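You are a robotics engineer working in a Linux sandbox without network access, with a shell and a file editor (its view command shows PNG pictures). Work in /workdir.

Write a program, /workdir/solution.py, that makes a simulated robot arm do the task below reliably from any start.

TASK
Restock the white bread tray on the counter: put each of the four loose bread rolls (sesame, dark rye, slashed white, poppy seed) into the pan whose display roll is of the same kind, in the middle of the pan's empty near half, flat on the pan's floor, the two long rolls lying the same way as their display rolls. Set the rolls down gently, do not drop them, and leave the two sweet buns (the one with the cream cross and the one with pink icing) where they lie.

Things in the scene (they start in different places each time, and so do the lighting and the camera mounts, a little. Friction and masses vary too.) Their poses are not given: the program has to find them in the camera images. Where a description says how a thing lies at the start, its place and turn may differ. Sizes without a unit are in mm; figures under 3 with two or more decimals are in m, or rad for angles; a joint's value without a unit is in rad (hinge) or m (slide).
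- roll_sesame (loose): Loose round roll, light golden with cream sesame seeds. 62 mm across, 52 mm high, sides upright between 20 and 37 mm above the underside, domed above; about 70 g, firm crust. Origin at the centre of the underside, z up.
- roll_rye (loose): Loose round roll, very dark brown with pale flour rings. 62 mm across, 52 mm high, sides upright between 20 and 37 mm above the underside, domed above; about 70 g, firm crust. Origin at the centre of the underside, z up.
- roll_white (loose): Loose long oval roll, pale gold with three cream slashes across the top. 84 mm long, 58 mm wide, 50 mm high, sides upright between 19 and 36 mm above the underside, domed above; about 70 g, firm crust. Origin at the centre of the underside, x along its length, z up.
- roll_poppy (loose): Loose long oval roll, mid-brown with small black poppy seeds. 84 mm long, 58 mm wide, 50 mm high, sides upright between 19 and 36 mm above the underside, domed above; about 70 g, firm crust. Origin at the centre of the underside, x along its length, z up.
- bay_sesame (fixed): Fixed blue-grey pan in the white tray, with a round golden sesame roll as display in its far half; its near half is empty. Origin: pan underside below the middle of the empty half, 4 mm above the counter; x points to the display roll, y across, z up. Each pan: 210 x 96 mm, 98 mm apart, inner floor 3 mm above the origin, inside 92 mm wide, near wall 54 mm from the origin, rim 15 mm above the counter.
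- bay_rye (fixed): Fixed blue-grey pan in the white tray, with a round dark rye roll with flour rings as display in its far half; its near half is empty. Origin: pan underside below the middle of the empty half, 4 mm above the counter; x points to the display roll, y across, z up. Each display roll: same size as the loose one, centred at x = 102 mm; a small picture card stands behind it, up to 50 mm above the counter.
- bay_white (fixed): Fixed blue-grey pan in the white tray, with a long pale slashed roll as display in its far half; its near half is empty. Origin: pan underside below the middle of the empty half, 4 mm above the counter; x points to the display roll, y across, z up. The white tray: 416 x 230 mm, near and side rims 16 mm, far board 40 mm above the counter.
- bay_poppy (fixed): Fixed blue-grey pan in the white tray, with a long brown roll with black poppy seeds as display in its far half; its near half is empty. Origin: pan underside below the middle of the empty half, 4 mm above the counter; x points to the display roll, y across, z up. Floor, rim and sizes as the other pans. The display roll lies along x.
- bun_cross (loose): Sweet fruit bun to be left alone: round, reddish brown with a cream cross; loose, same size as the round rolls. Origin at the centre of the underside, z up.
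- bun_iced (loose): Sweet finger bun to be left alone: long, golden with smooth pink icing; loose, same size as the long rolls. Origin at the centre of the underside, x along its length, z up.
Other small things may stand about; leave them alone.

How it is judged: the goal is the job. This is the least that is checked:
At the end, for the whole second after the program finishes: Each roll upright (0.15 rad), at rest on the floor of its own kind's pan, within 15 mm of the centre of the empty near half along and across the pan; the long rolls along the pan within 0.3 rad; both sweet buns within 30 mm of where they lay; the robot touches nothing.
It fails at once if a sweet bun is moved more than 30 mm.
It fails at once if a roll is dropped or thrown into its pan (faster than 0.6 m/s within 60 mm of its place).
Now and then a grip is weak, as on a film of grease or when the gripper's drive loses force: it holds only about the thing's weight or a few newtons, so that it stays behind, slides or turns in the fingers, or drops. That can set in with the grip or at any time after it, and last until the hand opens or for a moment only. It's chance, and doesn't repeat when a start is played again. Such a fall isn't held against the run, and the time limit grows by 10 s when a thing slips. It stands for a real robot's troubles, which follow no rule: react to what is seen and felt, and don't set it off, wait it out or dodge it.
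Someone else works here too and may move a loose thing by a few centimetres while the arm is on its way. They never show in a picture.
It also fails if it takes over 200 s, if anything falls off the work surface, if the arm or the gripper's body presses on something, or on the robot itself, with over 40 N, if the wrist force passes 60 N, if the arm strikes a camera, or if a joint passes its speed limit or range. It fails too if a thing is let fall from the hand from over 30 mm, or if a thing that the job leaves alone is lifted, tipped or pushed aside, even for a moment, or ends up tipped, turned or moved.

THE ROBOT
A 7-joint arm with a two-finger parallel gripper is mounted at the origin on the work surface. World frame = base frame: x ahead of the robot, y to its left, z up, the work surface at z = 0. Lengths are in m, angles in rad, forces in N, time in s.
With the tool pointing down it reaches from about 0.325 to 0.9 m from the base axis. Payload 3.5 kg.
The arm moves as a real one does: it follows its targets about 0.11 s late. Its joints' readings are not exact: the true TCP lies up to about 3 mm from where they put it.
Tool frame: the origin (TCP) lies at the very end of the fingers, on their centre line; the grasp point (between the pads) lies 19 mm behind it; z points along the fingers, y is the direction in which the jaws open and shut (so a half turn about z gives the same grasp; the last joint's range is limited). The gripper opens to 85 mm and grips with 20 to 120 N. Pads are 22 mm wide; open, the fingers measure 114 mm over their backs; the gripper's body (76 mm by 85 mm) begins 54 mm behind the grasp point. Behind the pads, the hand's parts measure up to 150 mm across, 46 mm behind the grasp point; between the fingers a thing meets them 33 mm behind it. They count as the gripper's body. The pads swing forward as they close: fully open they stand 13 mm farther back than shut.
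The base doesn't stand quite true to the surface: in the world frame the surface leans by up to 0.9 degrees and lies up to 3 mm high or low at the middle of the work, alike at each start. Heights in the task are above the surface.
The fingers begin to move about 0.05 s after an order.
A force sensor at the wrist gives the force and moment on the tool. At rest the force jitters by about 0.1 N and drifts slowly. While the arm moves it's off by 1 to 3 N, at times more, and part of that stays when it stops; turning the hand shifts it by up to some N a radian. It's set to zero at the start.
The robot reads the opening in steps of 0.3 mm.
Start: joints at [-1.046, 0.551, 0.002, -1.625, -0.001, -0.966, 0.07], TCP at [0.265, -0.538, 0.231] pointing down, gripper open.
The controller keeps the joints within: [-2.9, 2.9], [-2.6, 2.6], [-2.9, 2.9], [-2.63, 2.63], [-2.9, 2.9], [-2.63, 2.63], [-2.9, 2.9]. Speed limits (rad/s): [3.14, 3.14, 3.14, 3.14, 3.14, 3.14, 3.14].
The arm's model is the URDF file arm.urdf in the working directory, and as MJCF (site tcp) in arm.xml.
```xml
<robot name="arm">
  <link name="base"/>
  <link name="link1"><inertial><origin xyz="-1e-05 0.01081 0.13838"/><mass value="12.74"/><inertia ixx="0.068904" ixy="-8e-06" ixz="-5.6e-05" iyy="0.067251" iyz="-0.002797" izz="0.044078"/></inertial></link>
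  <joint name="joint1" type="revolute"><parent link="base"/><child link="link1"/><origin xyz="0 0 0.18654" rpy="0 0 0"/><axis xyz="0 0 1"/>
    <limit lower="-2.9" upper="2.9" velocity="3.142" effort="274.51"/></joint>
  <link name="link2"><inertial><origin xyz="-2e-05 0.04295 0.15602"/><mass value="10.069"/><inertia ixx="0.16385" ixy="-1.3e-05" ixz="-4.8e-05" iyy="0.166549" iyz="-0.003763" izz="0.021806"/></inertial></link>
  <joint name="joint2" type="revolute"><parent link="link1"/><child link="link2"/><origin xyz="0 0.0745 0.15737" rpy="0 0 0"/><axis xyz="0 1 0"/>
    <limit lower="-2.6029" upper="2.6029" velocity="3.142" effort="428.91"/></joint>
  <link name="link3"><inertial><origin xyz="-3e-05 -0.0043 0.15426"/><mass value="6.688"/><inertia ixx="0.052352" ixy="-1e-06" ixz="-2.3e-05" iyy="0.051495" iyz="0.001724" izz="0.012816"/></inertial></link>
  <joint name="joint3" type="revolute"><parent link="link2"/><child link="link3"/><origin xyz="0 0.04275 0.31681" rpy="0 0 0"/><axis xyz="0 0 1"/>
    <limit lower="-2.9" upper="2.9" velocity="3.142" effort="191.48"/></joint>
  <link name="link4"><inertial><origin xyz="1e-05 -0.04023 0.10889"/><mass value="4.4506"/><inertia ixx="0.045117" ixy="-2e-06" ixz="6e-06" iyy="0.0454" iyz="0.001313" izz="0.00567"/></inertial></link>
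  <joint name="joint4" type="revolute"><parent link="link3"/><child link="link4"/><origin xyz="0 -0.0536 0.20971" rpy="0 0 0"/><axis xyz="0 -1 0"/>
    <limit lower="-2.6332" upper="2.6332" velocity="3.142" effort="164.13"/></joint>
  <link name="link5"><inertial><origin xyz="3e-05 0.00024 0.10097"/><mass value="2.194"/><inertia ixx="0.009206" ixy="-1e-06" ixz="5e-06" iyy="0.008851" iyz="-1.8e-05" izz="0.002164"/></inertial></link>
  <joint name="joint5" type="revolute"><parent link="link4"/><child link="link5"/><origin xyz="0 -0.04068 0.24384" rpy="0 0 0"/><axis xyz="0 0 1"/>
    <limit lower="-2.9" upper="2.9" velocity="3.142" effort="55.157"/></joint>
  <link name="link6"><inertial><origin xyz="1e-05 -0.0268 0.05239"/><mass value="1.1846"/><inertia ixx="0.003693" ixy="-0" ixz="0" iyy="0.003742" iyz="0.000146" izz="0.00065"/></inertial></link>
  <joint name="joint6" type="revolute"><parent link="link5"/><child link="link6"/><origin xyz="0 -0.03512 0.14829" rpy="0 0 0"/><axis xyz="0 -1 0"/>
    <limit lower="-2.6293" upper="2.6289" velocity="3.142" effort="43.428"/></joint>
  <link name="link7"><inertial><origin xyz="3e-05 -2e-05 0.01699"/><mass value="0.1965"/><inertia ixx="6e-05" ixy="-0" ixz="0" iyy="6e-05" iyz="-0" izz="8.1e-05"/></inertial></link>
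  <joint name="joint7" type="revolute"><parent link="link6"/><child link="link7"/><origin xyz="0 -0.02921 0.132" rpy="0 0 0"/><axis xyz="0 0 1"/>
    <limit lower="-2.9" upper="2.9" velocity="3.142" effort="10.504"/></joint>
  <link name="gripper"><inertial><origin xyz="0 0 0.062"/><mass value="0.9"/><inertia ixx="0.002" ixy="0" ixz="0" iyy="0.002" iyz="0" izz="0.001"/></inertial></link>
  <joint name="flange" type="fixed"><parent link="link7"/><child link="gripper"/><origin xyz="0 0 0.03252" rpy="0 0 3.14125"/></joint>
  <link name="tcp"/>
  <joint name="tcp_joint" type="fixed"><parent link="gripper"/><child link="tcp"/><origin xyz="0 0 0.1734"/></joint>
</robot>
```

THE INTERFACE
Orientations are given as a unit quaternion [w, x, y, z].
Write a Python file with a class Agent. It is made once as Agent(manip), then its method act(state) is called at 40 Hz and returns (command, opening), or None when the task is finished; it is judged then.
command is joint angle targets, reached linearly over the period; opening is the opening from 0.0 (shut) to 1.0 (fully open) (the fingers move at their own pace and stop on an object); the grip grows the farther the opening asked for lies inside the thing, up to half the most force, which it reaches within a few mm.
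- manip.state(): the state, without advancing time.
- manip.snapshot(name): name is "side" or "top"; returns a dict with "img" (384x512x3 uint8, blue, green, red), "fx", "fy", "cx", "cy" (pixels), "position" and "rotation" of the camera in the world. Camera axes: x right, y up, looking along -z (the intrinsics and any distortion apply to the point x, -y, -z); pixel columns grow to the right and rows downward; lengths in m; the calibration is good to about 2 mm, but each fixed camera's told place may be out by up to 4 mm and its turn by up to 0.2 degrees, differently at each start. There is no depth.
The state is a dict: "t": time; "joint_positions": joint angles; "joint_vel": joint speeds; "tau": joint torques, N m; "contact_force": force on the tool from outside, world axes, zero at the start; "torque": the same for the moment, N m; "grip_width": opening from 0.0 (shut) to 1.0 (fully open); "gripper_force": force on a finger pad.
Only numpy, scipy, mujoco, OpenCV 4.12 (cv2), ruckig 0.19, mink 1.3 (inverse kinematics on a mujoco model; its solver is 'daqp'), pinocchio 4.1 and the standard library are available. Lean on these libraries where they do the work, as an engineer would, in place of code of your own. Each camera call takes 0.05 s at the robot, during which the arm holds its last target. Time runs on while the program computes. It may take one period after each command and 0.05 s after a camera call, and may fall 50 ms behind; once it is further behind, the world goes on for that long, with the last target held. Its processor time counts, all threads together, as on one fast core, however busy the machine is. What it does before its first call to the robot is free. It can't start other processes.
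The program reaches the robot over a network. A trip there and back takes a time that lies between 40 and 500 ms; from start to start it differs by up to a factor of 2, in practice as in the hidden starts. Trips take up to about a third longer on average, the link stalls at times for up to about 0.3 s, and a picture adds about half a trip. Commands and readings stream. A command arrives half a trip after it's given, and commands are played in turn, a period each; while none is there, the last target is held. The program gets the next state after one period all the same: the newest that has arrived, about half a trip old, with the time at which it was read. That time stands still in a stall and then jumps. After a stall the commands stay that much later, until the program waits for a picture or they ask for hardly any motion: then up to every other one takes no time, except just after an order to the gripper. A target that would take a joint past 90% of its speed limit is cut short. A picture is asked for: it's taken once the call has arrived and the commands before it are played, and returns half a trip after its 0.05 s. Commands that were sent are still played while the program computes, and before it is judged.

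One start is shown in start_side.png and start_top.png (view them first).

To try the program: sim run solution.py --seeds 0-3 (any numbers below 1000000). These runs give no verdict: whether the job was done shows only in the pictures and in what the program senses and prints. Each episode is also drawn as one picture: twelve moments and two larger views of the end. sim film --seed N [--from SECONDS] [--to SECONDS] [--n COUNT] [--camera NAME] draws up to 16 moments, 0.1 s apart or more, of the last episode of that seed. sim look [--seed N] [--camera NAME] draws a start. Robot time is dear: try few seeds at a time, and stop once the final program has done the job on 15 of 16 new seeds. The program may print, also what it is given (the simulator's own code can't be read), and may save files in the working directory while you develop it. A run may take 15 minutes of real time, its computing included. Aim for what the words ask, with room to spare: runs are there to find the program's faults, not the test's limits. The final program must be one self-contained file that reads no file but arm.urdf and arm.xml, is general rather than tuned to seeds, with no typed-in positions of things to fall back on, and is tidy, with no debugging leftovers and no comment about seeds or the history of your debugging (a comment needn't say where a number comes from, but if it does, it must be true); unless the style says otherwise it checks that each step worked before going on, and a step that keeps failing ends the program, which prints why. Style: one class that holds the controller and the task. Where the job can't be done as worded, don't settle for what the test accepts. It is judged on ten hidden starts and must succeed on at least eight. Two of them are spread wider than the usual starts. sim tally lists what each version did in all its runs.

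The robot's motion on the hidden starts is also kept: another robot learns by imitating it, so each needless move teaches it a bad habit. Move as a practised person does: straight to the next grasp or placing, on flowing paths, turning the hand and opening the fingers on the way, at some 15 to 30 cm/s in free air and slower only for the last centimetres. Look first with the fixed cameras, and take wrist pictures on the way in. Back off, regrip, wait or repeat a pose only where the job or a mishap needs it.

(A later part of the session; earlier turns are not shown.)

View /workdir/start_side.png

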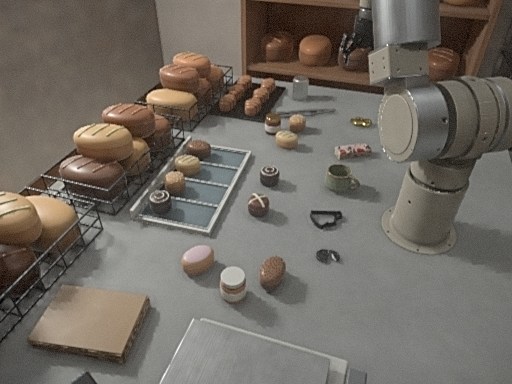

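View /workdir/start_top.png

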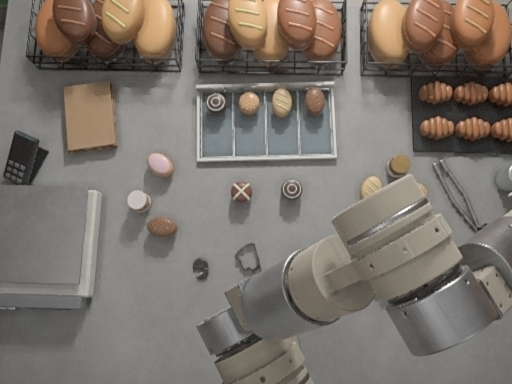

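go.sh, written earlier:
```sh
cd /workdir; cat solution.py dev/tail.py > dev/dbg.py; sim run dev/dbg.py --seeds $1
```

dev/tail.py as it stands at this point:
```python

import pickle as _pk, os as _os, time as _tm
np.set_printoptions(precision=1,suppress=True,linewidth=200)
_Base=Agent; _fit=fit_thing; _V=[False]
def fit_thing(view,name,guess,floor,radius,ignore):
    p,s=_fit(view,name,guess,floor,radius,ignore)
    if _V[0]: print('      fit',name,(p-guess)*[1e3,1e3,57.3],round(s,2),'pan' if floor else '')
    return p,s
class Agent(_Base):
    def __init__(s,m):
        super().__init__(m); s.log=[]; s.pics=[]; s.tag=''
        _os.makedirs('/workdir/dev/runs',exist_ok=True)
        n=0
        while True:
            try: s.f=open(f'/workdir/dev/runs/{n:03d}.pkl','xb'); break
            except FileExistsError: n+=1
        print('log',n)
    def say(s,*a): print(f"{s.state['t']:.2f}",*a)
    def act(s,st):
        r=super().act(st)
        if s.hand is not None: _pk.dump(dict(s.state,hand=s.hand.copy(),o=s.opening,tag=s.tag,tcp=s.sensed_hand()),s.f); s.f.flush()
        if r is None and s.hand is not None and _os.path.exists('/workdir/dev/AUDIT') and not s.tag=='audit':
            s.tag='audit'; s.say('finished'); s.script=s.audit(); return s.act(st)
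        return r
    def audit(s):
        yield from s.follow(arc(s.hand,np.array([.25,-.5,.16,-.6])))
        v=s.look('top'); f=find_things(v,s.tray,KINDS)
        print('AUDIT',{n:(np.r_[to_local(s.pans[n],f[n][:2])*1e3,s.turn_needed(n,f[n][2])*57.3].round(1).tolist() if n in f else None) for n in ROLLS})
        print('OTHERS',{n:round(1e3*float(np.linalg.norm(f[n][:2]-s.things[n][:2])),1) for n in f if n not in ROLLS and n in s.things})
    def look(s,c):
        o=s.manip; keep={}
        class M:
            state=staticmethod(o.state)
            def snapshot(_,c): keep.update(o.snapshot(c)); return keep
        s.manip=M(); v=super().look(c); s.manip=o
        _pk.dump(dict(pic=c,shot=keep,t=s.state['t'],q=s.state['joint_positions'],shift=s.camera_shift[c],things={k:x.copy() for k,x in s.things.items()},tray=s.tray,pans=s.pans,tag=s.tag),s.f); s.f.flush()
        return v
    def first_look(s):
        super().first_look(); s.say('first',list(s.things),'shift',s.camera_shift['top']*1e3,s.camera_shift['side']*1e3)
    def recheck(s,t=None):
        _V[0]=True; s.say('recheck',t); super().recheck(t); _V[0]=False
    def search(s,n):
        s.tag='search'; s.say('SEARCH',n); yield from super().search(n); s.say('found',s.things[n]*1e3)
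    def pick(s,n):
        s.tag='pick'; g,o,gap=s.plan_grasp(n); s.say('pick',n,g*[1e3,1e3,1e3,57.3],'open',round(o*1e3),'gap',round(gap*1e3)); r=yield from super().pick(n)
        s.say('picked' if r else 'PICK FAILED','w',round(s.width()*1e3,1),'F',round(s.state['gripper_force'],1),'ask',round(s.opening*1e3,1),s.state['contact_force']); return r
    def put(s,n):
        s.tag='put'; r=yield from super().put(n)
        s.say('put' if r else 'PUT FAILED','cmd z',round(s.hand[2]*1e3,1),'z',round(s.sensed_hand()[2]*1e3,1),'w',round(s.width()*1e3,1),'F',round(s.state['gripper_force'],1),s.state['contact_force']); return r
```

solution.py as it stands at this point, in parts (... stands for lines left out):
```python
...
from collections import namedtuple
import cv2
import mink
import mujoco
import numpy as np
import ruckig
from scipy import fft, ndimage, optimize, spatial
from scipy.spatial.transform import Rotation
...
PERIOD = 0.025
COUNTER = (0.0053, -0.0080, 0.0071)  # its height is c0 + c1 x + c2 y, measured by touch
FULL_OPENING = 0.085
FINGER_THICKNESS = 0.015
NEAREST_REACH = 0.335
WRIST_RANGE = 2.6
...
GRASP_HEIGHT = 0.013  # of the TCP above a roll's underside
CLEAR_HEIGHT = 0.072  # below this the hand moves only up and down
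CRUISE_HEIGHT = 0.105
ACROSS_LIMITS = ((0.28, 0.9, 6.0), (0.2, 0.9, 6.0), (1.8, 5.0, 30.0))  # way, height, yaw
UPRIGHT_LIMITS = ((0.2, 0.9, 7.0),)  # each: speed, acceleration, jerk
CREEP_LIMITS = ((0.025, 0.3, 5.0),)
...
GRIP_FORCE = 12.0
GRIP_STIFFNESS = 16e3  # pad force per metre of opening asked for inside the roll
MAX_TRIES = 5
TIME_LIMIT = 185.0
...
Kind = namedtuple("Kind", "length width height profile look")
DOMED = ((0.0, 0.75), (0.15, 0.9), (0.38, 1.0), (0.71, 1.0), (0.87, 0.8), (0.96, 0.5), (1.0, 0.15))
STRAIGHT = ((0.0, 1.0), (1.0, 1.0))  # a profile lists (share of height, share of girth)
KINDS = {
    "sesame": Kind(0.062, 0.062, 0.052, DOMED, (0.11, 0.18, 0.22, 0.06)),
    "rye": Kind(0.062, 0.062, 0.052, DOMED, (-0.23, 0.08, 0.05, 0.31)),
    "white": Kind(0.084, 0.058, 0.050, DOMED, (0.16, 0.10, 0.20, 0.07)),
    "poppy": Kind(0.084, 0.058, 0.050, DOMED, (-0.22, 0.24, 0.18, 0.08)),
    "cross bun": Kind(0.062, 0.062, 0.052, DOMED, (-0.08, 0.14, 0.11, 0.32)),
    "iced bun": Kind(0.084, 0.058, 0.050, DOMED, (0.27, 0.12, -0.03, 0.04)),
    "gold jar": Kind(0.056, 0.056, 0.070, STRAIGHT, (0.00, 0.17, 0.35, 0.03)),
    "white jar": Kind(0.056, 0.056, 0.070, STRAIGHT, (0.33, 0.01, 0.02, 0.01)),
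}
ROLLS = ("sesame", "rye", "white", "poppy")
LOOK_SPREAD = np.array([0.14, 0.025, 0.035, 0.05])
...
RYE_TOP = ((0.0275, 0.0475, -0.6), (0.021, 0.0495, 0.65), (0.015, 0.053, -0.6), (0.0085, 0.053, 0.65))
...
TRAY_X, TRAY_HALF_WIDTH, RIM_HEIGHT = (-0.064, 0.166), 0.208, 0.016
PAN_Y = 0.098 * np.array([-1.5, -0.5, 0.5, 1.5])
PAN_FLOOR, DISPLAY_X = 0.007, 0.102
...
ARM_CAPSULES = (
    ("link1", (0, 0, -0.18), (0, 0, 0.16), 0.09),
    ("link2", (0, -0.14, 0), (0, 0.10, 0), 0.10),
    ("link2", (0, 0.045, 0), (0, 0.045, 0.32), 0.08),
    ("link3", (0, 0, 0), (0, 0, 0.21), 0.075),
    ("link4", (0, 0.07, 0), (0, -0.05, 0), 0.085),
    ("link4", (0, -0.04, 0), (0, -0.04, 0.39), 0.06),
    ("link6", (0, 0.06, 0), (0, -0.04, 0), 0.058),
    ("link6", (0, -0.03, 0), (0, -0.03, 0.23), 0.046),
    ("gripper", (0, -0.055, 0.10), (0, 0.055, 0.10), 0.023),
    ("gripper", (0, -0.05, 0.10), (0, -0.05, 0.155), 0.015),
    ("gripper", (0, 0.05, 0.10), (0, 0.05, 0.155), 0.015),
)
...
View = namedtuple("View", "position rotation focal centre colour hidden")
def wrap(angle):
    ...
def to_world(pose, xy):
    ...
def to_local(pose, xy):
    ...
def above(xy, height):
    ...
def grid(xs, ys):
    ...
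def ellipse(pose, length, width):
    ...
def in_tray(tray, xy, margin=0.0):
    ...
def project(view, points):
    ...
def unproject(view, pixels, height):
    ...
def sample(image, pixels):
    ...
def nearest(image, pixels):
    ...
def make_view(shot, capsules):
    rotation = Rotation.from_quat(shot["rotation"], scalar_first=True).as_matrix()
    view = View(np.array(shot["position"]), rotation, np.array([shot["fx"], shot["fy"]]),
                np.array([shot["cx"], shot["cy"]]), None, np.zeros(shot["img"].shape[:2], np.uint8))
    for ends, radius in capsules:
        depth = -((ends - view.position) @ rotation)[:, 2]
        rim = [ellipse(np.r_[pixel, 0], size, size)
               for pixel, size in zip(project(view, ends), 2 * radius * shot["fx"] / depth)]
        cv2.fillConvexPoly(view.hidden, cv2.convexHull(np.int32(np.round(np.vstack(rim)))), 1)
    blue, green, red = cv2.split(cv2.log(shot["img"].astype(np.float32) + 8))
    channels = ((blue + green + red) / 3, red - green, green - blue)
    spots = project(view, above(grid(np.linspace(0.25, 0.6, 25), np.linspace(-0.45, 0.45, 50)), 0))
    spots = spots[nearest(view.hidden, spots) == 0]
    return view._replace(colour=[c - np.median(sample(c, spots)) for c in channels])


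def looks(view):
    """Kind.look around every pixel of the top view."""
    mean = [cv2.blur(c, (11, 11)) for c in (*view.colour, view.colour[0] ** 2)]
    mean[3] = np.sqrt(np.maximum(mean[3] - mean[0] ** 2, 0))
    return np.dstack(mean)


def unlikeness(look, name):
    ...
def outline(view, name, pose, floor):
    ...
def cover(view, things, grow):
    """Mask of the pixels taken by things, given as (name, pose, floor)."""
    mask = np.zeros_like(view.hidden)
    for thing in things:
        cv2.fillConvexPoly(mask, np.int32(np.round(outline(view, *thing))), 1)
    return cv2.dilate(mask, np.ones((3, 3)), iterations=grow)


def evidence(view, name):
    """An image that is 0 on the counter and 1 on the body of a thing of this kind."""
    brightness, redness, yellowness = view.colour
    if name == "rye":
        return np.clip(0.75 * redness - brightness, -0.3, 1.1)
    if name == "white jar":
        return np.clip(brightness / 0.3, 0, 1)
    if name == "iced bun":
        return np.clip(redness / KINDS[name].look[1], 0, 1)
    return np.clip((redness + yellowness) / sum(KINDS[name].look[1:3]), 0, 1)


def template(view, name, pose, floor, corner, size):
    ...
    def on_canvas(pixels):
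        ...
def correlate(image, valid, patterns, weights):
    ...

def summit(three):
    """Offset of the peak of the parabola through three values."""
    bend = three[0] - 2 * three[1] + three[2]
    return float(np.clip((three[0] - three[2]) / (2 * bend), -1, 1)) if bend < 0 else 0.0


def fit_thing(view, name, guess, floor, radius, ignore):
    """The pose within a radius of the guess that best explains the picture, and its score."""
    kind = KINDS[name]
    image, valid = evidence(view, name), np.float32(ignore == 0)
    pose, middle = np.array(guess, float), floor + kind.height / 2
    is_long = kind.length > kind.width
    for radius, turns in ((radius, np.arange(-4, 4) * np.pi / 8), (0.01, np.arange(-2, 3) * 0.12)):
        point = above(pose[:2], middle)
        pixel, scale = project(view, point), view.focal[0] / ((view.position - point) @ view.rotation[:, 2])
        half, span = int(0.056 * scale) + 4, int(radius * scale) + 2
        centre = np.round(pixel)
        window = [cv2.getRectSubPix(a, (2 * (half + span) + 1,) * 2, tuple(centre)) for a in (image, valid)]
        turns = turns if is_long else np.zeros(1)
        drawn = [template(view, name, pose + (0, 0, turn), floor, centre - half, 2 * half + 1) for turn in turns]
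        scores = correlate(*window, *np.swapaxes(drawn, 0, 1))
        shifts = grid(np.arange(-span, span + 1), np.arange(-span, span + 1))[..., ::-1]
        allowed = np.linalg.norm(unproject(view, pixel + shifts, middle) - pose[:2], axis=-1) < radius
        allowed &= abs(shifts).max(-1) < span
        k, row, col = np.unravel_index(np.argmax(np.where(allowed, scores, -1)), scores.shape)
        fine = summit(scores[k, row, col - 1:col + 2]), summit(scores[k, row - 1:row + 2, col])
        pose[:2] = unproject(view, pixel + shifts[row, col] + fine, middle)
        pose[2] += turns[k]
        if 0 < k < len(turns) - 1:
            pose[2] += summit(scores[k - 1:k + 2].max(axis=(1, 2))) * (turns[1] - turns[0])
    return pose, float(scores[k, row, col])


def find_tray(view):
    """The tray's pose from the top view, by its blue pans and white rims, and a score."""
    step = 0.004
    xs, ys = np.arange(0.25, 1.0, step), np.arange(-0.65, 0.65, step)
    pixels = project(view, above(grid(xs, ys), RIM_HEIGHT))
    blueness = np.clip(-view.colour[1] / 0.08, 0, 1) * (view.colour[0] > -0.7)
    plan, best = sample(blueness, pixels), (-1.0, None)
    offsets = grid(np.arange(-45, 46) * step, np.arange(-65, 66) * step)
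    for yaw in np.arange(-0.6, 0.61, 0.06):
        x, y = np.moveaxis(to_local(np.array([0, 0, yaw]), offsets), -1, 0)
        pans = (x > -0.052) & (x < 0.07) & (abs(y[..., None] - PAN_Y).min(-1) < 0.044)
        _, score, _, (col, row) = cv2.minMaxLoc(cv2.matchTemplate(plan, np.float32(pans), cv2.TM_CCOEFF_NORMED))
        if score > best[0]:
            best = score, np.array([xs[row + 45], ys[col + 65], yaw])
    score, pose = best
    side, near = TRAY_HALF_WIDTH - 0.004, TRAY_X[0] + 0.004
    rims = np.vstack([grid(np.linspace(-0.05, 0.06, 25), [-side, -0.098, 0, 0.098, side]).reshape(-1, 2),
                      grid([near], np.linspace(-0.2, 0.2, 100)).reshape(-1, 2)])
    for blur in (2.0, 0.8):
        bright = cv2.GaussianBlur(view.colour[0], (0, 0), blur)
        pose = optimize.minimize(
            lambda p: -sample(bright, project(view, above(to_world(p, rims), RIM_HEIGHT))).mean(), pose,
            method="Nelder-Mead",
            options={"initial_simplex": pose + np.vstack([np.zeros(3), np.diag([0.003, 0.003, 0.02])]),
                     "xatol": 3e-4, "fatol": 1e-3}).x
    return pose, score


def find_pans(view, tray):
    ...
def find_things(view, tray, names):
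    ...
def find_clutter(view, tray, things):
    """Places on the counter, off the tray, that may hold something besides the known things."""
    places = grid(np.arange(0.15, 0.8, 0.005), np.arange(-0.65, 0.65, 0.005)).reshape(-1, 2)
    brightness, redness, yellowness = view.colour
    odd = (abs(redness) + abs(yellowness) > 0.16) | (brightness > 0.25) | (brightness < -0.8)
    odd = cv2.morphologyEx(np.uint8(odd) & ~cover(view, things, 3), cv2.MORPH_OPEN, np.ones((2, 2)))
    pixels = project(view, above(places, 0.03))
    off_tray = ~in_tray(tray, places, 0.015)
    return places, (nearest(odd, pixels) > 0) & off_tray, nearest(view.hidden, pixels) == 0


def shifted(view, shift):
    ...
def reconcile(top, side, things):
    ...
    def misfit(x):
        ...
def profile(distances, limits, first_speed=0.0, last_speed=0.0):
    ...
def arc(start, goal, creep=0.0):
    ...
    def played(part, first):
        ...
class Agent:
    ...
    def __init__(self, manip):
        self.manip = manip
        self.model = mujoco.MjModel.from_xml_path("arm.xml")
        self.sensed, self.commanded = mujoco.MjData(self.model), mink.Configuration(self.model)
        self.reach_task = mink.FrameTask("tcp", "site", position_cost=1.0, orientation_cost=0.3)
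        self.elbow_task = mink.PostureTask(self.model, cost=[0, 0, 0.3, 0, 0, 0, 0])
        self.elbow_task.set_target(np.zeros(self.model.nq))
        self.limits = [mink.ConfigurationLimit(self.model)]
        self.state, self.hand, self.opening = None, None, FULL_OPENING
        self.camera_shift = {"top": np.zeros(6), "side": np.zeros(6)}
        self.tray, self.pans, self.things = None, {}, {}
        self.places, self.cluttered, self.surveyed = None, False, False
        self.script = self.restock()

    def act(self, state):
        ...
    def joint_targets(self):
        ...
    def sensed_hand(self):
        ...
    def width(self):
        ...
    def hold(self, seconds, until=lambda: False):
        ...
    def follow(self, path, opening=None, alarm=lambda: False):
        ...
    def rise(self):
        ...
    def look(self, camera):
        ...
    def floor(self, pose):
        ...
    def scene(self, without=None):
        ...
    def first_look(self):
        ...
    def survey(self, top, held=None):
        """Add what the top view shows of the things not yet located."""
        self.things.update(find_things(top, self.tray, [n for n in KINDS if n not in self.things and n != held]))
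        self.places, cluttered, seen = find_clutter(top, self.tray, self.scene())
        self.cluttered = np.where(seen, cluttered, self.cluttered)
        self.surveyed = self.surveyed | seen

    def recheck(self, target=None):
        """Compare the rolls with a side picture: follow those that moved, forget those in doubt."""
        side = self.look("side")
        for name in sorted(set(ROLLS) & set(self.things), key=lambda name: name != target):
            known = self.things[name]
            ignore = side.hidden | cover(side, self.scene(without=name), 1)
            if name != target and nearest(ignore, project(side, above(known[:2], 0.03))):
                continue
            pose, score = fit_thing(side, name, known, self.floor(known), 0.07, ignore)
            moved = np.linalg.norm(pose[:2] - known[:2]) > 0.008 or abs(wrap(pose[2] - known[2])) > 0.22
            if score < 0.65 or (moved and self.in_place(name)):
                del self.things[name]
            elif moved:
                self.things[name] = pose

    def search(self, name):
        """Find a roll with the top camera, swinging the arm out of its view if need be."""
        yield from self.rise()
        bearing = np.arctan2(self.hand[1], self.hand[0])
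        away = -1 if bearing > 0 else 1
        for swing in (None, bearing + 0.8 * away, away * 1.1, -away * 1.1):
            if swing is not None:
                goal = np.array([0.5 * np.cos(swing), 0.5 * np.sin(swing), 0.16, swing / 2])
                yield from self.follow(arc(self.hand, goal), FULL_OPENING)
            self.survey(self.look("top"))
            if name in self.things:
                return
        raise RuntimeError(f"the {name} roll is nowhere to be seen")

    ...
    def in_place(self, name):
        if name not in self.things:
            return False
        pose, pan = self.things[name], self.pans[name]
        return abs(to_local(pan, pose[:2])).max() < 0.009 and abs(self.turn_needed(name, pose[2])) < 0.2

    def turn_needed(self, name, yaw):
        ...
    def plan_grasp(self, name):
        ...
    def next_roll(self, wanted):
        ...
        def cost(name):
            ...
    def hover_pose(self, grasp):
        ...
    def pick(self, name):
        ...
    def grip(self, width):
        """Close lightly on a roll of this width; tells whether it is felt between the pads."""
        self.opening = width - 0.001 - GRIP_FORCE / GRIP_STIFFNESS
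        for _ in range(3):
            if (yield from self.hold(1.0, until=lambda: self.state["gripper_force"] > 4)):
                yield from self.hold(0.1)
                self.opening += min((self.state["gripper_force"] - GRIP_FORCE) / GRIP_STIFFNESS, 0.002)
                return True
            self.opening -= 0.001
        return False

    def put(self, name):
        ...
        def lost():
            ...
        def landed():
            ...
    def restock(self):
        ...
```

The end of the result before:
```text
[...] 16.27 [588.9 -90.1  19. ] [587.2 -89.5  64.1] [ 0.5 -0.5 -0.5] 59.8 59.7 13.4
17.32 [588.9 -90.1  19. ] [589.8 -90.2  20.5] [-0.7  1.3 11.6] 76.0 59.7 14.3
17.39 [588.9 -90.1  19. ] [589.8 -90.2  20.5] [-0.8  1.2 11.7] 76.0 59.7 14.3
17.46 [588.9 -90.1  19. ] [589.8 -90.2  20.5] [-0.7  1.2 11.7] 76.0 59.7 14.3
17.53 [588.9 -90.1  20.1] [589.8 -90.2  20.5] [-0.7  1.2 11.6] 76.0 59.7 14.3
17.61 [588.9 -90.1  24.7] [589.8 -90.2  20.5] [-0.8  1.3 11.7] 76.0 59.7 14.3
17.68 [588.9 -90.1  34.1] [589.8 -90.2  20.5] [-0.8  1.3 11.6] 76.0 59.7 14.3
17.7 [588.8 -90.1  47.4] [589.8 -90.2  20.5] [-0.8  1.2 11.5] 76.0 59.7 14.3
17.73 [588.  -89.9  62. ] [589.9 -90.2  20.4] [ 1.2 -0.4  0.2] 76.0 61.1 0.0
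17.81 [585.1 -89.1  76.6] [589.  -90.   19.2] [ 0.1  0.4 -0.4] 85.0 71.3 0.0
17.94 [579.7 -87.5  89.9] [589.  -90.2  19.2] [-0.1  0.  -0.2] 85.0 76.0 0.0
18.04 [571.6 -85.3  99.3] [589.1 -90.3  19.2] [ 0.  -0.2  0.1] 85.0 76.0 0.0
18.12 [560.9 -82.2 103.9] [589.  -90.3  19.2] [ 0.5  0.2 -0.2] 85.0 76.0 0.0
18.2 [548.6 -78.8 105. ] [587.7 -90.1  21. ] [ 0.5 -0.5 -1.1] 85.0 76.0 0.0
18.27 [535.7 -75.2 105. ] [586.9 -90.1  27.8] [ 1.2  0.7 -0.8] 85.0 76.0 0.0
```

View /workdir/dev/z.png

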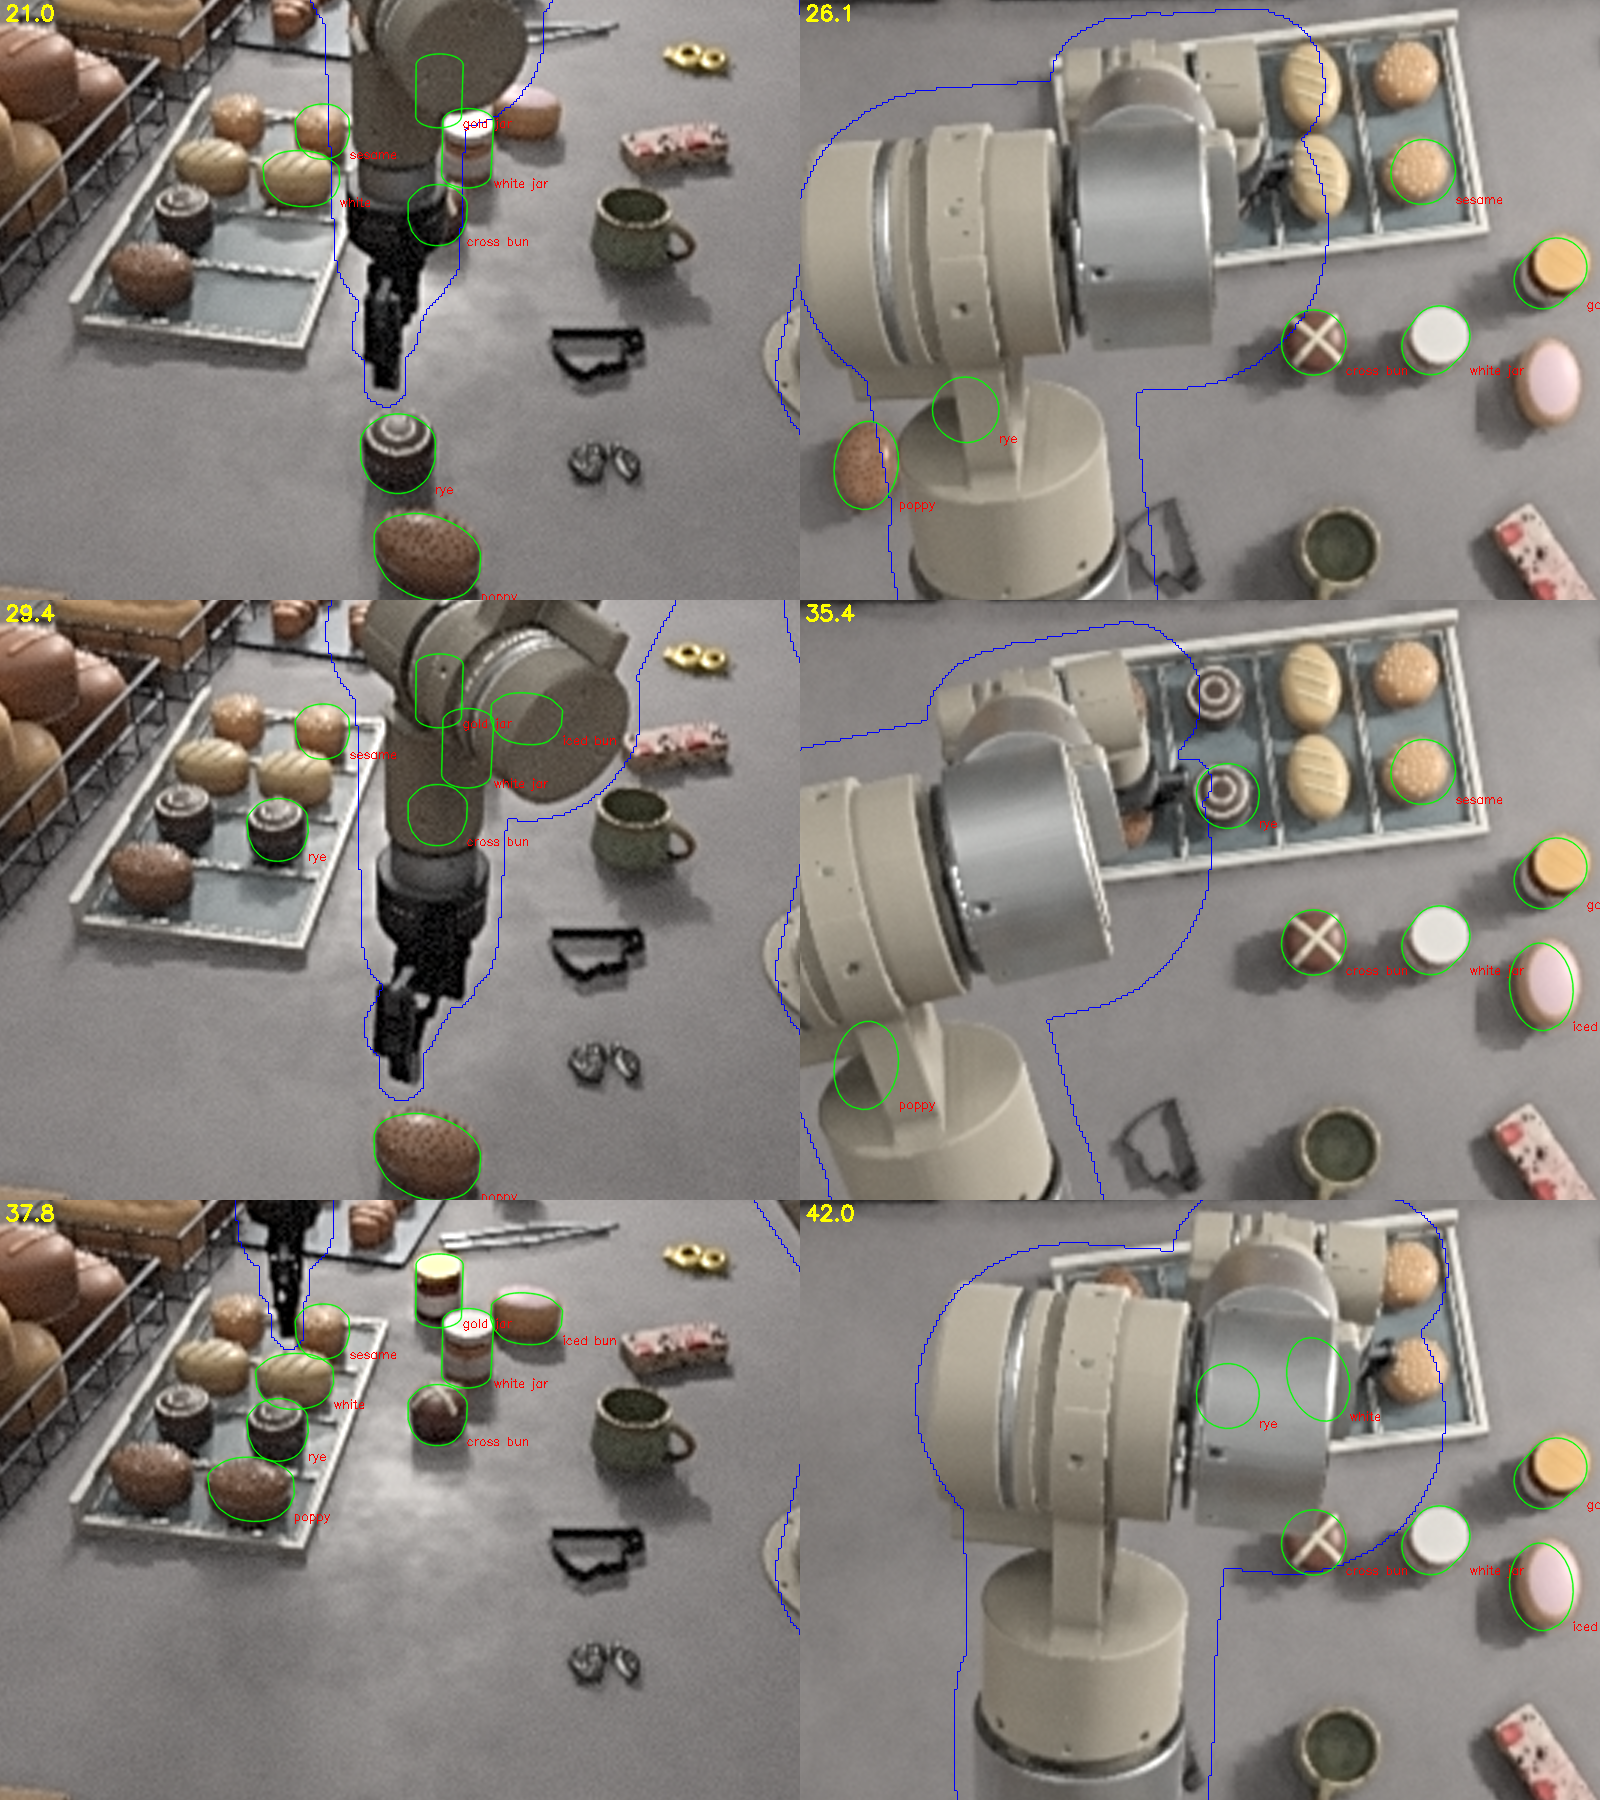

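```bash
cd /workdir; python - <<'E'
s=open('solution.py').read()
a=s.index("def fit_thing"); b=s.index("def find_tray")
s=s[:a]+'''def match(view, name, guess, floor, radius, turns, ignore):
    """The best pose within a radius of the guess, turned by one of the angles, and its score."""
    kind, pose = KINDS[name], np.array(guess, float)
    turns = turns if kind.length > kind.width else np.zeros(1)
    middle = floor + kind.height / 2
    point = above(pose[:2], middle)
    pixel, scale = project(view, point), view.focal[0] / ((view.position - point) @ view.rotation[:, 2])
    half, span = int(0.056 * scale) + 4, int(radius * scale) + 2
    centre, steps = np.round(pixel), np.arange(-half - span, half + span + 1)
    window = centre + grid(steps, steps)[..., ::-1]
    drawn = [template(view, name, pose + (0, 0, turn), floor, centre - half, 2 * half + 1) for turn in turns]
    scores = correlate(evidence(name, *nearest(view.colour, window).transpose(2, 0, 1)),
                       nearest(ignore, window) == 0, *np.swapaxes(drawn, 0, 1))
    shifts = window[half:-half, half:-half] - centre
    allowed = np.linalg.norm(unproject(view, pixel + shifts, middle) - pose[:2], axis=-1) < radius
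    allowed &= abs(shifts).max(-1) < span
    k, row, col = np.unravel_index(np.argmax(np.where(allowed, scores, -1)), scores.shape)
    fine = summit(scores[k, row, col - 1:col + 2]), summit(scores[k, row - 1:row + 2, col])
    pose[:2] = unproject(view, pixel + shifts[row, col] + fine, middle)
    pose[2] += turns[k]
    if 0 < k < len(turns) - 1:
        pose[2] += summit(scores[k - 1:k + 2].max(axis=(1, 2))) * (turns[1] - turns[0])
    return pose, float(scores[k, row, col])


def fit_thing(view, name, guess, floor, radius, ignore):
    """A thing's pose near a guess, however it is turned, and its score."""
    pose, _ = match(view, name, guess, floor, radius, np.arange(-4, 4) * np.pi / 8, ignore)
    return match(view, name, pose, floor, 0.01, np.arange(-2, 3) * 0.12, ignore)


'''+s[b:]
s=s.replace('''def evidence(view, name):''','def evidence(name, brightness, redness, yellowness):').replace('''a thing of this kind."""
    brightness, redness, yellowness = view.colour
''','''a thing of this kind."""
''')
s=s.replace("colour=[c - np.median(sample(c, spots)) for c in channels])","colour=colour - np.median(nearest(colour, spots), axis=0))").replace("channels = ((blue + green + red) / 3, red - green, green - blue)","colour = cv2.merge([(blue + green + red) / 3, red - green, green - blue])")
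s=s.replace('''    mean = [cv2.blur(c, (11, 11)) for c in (*view.colour, view.colour[0] ** 2)]
    mean[3] = np.sqrt(np.maximum(mean[3] - mean[0] ** 2, 0))
    return np.dstack(mean)
''','''    mean, square = cv2.blur(view.colour, (11, 11)), cv2.blur(view.colour[..., 0] ** 2, (11, 11))
    return np.dstack([mean, np.sqrt(np.maximum(square - mean[..., 0] ** 2, 0))])
''')
s=s.replace("    blueness = np.clip(-view.colour[1] / 0.08, 0, 1) * (view.colour[0] > -0.7)","    brightness, redness, _ = cv2.split(view.colour)\n    blueness = np.clip(-redness / 0.08, 0, 1) * (brightness > -0.7)").replace("cv2.GaussianBlur(view.colour[0],","cv2.GaussianBlur(brightness,").replace("brightness, redness, yellowness = view.colour\n","brightness, redness, yellowness = cv2.split(view.colour)\n")
a=s.index("    def recheck"); b=s.index("    def search")
s=s[:a]+'''    def recheck(self, target=None):
        """Compare the rolls with a side picture: follow those that moved, forget those in doubt."""
        side = self.look("side")
        for name in sorted(set(ROLLS) & set(self.things) - self.confirmed, key=lambda name: name != target):
            known, placed = self.things[name], self.in_place(name)
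            ignore = side.hidden | cover(side, self.scene(without=name), 1)
            if name != target and nearest(ignore, outline(side, name, known, self.floor(known))).mean() > 0.6:
                continue
            shift, turn = (0.012, 0.2) if placed else (0.006, 0.12)
            _, unmoved = match(side, name, known, self.floor(known), shift, np.array([-turn, 0, turn]), ignore)
            pose, best = fit_thing(side, name, known, self.floor(known), 0.07, ignore)
            moved = best > unmoved + 0.04
            if max(best, unmoved) < 0.65 or (moved and placed):
                del self.things[name]
            elif moved:
                self.things[name] = pose

'''+s[b:]
s=s.replace('''        self.things.update(find_things(top, self.tray, [n for n in KINDS if n not in self.things and n != held]))
''','''        found = find_things(top, self.tray, [name for name in KINDS if name not in self.things and name != held])
        self.things.update(found)
        self.confirmed.update(name for name in ROLLS if name in found and self.in_place(name))
''')
s=s.replace("        self.places, self.cluttered, self.surveyed = None","        self.confirmed = set()  # rolls that the top camera has seen in their places\n        self.places, self.cluttered, self.surveyed = None")
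s=s.replace("self.opening = width - 0.001 - GRIP_FORCE / GRIP_STIFFNESS","self.opening = width - 0.0016 - GRIP_FORCE / GRIP_STIFFNESS")
s=s.replace(".max() < 0.009 and",".max() < 0.011 and")
open('solution.py','w').write(s)
t=open('dev/tail.py').read()
t=t.replace("    if _V[0]: print('      fit',name,(p-guess)*[1e3,1e3,57.3],round(s,2),'pan' if floor else '')","    if _V[0]:\n        u=match(view,name,guess,floor,.012 if floor else .006,np.array([-1,0,1])*(.2 if floor else .12),ignore)[1]\n        if s-u>.015 or s<.8: print('      fit',name,(p-guess)*[1e3,1e3,57.3],round(s,2),round(u,2),'pan' if floor else '')")
t=t.replace("s.say('recheck',t); ","")
t=t.replace("        print('OTHERS'","        _pk.dump(dict(pic='audit',found=f,t=1e9,tray=None),s.f); s.f.flush()\n        print('OTHERS'")
open('dev/tail.py','w').write(t)
E
python dev/all.py | head -9 | cut -c1-160; bash dev/go.sh 4-8
```

```text
sesame 66 [ 0.11   0.176  0.217  0.057  0.787  0.953  0.437  0.148 43.091] [0.042 0.014 0.017 0.01 ] max misfit 1.94 min score 0.91
rye 71 [-0.217  0.08   0.047  0.293  0.91   0.839  0.43   0.116 44.606] [0.051 0.014 0.014 0.025] max misfit 2.5 min score 0.75
white 65 [ 0.163  0.095  0.204  0.066  0.757  0.935  0.424  0.142 47.569] [0.039 0.012 0.016 0.012] max misfit 1.34 min score 0.87
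poppy 65 [-0.217  0.247  0.185  0.086  1.289  0.961  0.441  0.121 43.077] [0.066 0.022 0.026 0.026] max misfit 2.98 min score 0.9
cross bun 71 [-0.075  0.135  0.108  0.32   1.094  0.898  0.402  0.12  42.465] [0.059 0.02  0.017 0.026] max misfit 1.99 min score 0.64
iced bun 75 [ 0.275  0.119 -0.032  0.04   0.697  0.869  0.422  0.063 45.693] [0.04  0.012 0.013 0.015] max misfit 1.33 min score 0.78
gold jar 72 [-0.007  0.174  0.353  0.038  1.324  0.95   0.42   0.05  46.125] [0.108 0.017 0.028 0.032] max misfit 3.26 min score 0.76
white jar 79 [ 0.32   0.011  0.017  0.009  0.834  0.952  0.413  0.091 46.937] [0.049 0.016 0.018 0.011] max misfit 2.07 min score 0.84
[ 0.475 -0.11  -0.189  0.865  0.198] [0.632 0.156 0.163 0.936 0.418] [0.083 0.085 0.087 0.088 0.088 0.088 0.09  0.09  0.091 0.091] [ 0.226 -0.509  0.274] [0.628
seed 4: ran (39.87 s, 0.43 s of it while the program computed)
  peaks (forces smoothed over 0.04 s; joint_speed as a share of its limit): {'wrist_N': 11.96, 'joint_speed': 0.58}
  printed:
    log 6
    1.61 first ['sesame', 'rye', 'poppy', 'cross bun', 'iced bun', 'white jar'] shift [ 0.8  1.1  0.2  1.  -0.9  0.9] [-0.7 -1.1  0.8 -1.4 -0.2 -1.5]
    1.61 pick poppy [439.5 -26.5  13.   71.1] open 85 gap 172
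          fit rye [-1.2 -0.2  0. ] 0.84 0.82 
    6.76 picked w 55.7 F 7.5 ask 55.4 [1.  1.6 6.8]
    10.07 put cmd z 19.0 z 20.7 w 55.7 F 13.7 [-1.3  0.5 10.7]
    10.07 pick sesame [627.4 291.9  13.   -5.9] open 85 gap 86
          fit rye [-1.1 -0.3  0. ] 0.85 0.82 
    14.02 picked w 59.7 F 11.9 ask 59.6 [ 0.1 -0.1  3.9]
    17.37 put cmd z 19.0 z 20.7 w 59.7 F 12.7 [-0.5  0.5 10.4]
    17.37 pick rye [498.1 110.4  13.   -5.9] open 85 gap 332
          fit rye [-1.2 -0.2  0. ] 0.84 0.82 
    21.55 picked w 60.1 F 22.1 ask 60.3 [-0.1  1.5  7.5]
    24.77 put cmd z 19.0 z 20.7 w 60.4 F 13.0 [-0.5  1.9 12.1]
    24.77 pick white [ 390.7 -306.2   13.    74.6] open 85 gap 104
          fit rye [-0.4  6.5  0. ] 0.86 0.84 pan
    29.21 picked w 55.7 F 8.9 ask 55.5 [1.  1.2 5.4]
    32.84 put cmd z 19.0 z 20.6 w 55.7 F 13.0 [-0.9  1.2 10. ]
          fit rye [-0.3  6.3  0. ] 0.85 0.83 pan
    34.59 finished
    AUDIT {'sesame': [2.0, 2.3, 0.0], 'rye': [-0.4, 3.2, 0.0], 'white': [-5.7, 3.6, -2.4], 'poppy': [-3.4, 1.8, 0.8]}
    OTHERS {'cross bun': 1.4, 'iced bun': 0.0, 'white jar': 0.1}
seed 5: ran (36.7 s, 0.56 s of it while the program computed)
  peaks (forces smoothed over 0.04 s; joint_speed as a share of its limit): {'wrist_N': 10.89, 'joint_speed': 0.46}
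  printed:
    log 7
    1.17 first ['sesame', 'rye', 'poppy', 'cross bun', 'iced bun', 'gold jar'] shift [-0.2  0.7  0.6  0.5 -0.2  1.5] [ 0.2 -0.7 -0.4 -0.1 -0.2 -1.3]
    1.17 pick poppy [ 504.7 -231.1   13.    64.4] open 85 gap 162
          fit rye [-0.5 -1.8  0. ] 0.87 0.83 
    5.18 picked w 55.7 F 9.4 ask 55.5 [0.1 0.3 7.6]
    8.56 put cmd z 19.0 z 20.8 w 55.7 F 11.6 [-1.3  0.7 10.2]
    8.56 pick rye [483.  251.1  13.   -2.9] open 85 gap 52
          fit poppy [  0.5   5.7 -29. ] 0.86 0.82 pan
    12.28 picked w 59.7 F 8.3 ask 59.4 [-0.8  0.4  6.2]
    15.26 put cmd z 19.0 z 20.5 w 59.7 F 12.4 [-1.2  0.6  8.9]
    15.26 pick sesame [376.3 245.3  13.   -2.9] open 85 gap 82
          fit rye [0.2 3.7 0. ] 0.89 0.86 pan
    19.51 picked w 60.1 F 24.2 ask 60.4 [-2.   1.2 15.6]
    22.45 put cmd z 19.0 z 20.3 w 60.4 F 10.3 [-0.8  0.2  8.6]
    22.45 pick white [ 285.4 -324.9   13.    32.1] open 85 gap 214
          fit rye [0.2 3.8 0. ] 0.88 0.85 pan
    27.45 picked w 56.0 F 11.5 ask 55.6 [ 1.   1.5 11.1]
    30.89 put cmd z 19.0 z 20.4 w 56.0 F 14.6 [-1.3  1.1 10.7]
          fit rye [0.2 4.  0. ] 0.87 0.84 pan
    32.21 finished
    AUDIT {'sesame': [-0.0, 3.5, 0.0], 'rye': [1.3, 3.4, 0.0], 'white': [-3.8, 4.9, 1.4], 'poppy': [-2.9, 4.9, 0.4]}
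    OTHERS {'cross bun': 0.1, 'iced bun': 0.1, 'gold jar': 0.1}
seed 6: ran (40.96 s, 0.46 s of it while the program computed)
  peaks (forces smoothed over 0.04 s; joint_speed as a share of its limit): {'wrist_N': 15.06, 'joint_speed': 0.41}
  printed:
    log 4
    1.60 first ['sesame', 'rye', 'poppy', 'iced bun', 'gold jar', 'white jar'] shift [ 0.2  1.   1.   1.  -0.5  0.5] [-0.2 -1.  -0.7  0.3  0.7 -0.7]
    1.60 pick rye [442.2 -11.6  13.   -1.6] open 85 gap 40
          fit rye [-2.1  1.6  0. ] 0.84 0.77 
    6.53 picked w 60.1 F 23.3 ask 60.4 [-1.1  2.1 10.9]
    9.62 put cmd z 19.0 z 20.9 w 60.4 F 14.5 [-3.   0.5 14.8]
    9.62 pick poppy [537.9 310.4  13.   53.8] open 85 gap 176
          fit white [-2.4  7.8  9.4] 0.95 0.89 
    13.81 picked w 56.0 F 11.9 ask 55.6 [-1.5  0.1  7.2]
    17.67 put cmd z 19.0 z 20.6 w 56.0 F 12.6 [-2.   2.  12.9]
    17.67 pick white [ 317.8 -288.4   13.   -35.3] open 85 gap 127
          fit rye [-0.3  3.6  0. ] 0.83 0.8 pan
    22.10 picked w 56.0 F 16.1 ask 55.9 [0.1 1.3 6.7]
    25.78 put cmd z 19.0 z 20.5 w 56.0 F 15.2 [-2.   0.7 11.2]
    25.78 pick sesame [508.9 443.9  13.   -1.6] open 85 gap 125
          fit rye [-0.2  3.7  0. ] 0.84 0.81 pan
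    30.63 picked w 60.1 F 20.3 ask 60.2 [-0.6 -0.2  4. ]
    34.52 put cmd z 19.0 z 20.6 w 60.1 F 14.5 [-1.7  0.7 13.4]
          fit white [ 3.1  3.5 11.8] 0.88 0.87 pan
          fit rye [-0.3  3.7  0. ] 0.81 0.79 pan
    36.07 finished
    AUDIT {'sesame': [3.0, 3.4, 0.0], 'rye': [0.9, 3.1, 0.0], 'white': [5.0, 0.6, 12.0], 'poppy': [1.0, 3.0, -2.5]}
    OTHERS {'iced bun': 0.1, 'gold jar': 0.1, 'white jar': 0.1}
seed 7: stopped at 30.62 s: the force at the wrist passed 60 N (30.62 s, 0.35 s of it while the program computed)
  peaks (forces smoothed over 0.04 s; joint_speed as a share of its limit): {'wrist_N': 60.2, 'joint_speed': 0.29}
  printed:
    log 5
    1.49 first ['sesame', 'rye', 'poppy', 'iced bun', 'gold jar', 'white jar'] shift [ 0.4  0.9  0.7  0.7 -0.6  1.9] [-0.4 -0.9 -0.3  0.   0.  -2.6]
    1.49 pick rye [326.1 297.1  13.   -3.7] open 85 gap 318
    7.40 picked w 60.1 F 16.8 ask 60.0 [-1.2  1.3  6. ]
    11.03 put cmd z 19.0 z 20.2 w 60.1 F 14.9 [-1.   0.8 10. ]
    11.03 pick sesame [639.8 287.2  13.   -3.7] open 85 gap 141
          fit rye [0.7 3.7 0. ] 0.88 0.86 pan
    15.65 picked w 60.1 F 15.5 ask 59.9 [-1.   0.8  6.5]
    19.50 put cmd z 19.0 z 20.9 w 60.1 F 15.3 [-1.8  1.6 15.9]
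    19.50 pick white [ 488.2 -326.    13.     2.5] open 85 gap 519
          fit rye [0.7 3.9 0. ] 0.87 0.86 pan
    23.35 picked w 55.7 F 7.8 ask 55.4 [0.2 0.6 4.6]
    26.98 put cmd z 19.0 z 20.7 w 55.7 F 13.5 [-2.3  1.5 14.1]
    26.98 pick poppy [392.2 153.4  13.  -17.6] open 70 gap 19
          fit rye [0.9 3.8 0. ] 0.88 0.86 pan
seed 8: ran (38.2 s, 0.65 s of it while the program computed)
  peaks (forces smoothed over 0.04 s; joint_speed as a share of its limit): {'wrist_N': 15.57, 'joint_speed': 0.7}; upsets: ['roll_sesame was moved 16 mm at 3.3 s']
  printed:
    log 8
    1.33 first ['sesame', 'white', 'poppy', 'cross bun', 'iced bun', 'white jar'] shift [-0.5  0.3  0.7  0.3  0.2  0.6] [ 0.5 -0.3 -0.9  0.8 -0.3 -0.3]
    1.33 pick sesame [ 621.  -321.3   13.     3.8] open 85 gap 78
          fit sesame [ 9.2 12.8  0. ] 0.96 0.7 
    5.71 picked w 60.1 F 29.6 ask 60.8 [1.2 0.6 4.2]
    9.43 put cmd z 19.0 z 20.9 w 60.8 F 12.5 [-1.6  1.2 15.2]
    9.43 pick white [419.8 178.   13.   66.2] open 85 gap 123
          fit rye [-1.6 -1.   0. ] 0.84 0.81 
    13.44 picked w 56.0 F 12.1 ask 55.7 [1.6 0.8 1.5]
    16.17 put cmd z 19.0 z 20.6 w 56.0 F 12.8 [-0.6  1.2 10.2]
    16.17 pick poppy [ 451.  -150.8   13.    85.5] open 85 gap 148
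          fit rye [-1.1 -1.5  0. ] 0.76 0.74 
    20.82 picked w 55.7 F 7.4 ask 55.4 [0.8 1.5 7.9]
    23.74 put cmd z 19.0 z 20.6 w 55.7 F 13.4 [-0.9  1.4 12.4]
    23.74 pick rye [ 360.6 -397.3   13.     3.8] open 85 gap 80
          fit rye [-0.9 -1.7  0. ] 0.73 0.71 
    28.58 picked w 60.1 F 24.1 ask 60.4 [1.8 0.9 7.4]
    32.08 put cmd z 19.0 z 20.3 w 60.4 F 11.2 [-0.2  1.   9.1]
          fit rye [-2.6  1.   0. ] 0.8 0.77 pan
    33.45 finished
    AUDIT {'sesame': [1.5, 0.7, 0.0], 'rye': [-0.8, 0.4, 0.0], 'white': [-0.6, 1.1, 2.0], 'poppy': [2.5, 0.1, 3.0]}
    OTHERS {'cross bun': 0.1, 'iced bun': 0.7, 'white jar': 0.2}
seed 4 drawn, picture: /workdir/pics/film_15_4.png
seed 5 drawn, picture: /workdir/pics/film_15_5.png
seed 6 drawn, picture: /workdir/pics/film_15_6.png
seed 7 drawn, picture: /workdir/pics/film_15_7.png
seed 8 drawn, picture: /workdir/pics/film_15_8.png
5 run
```

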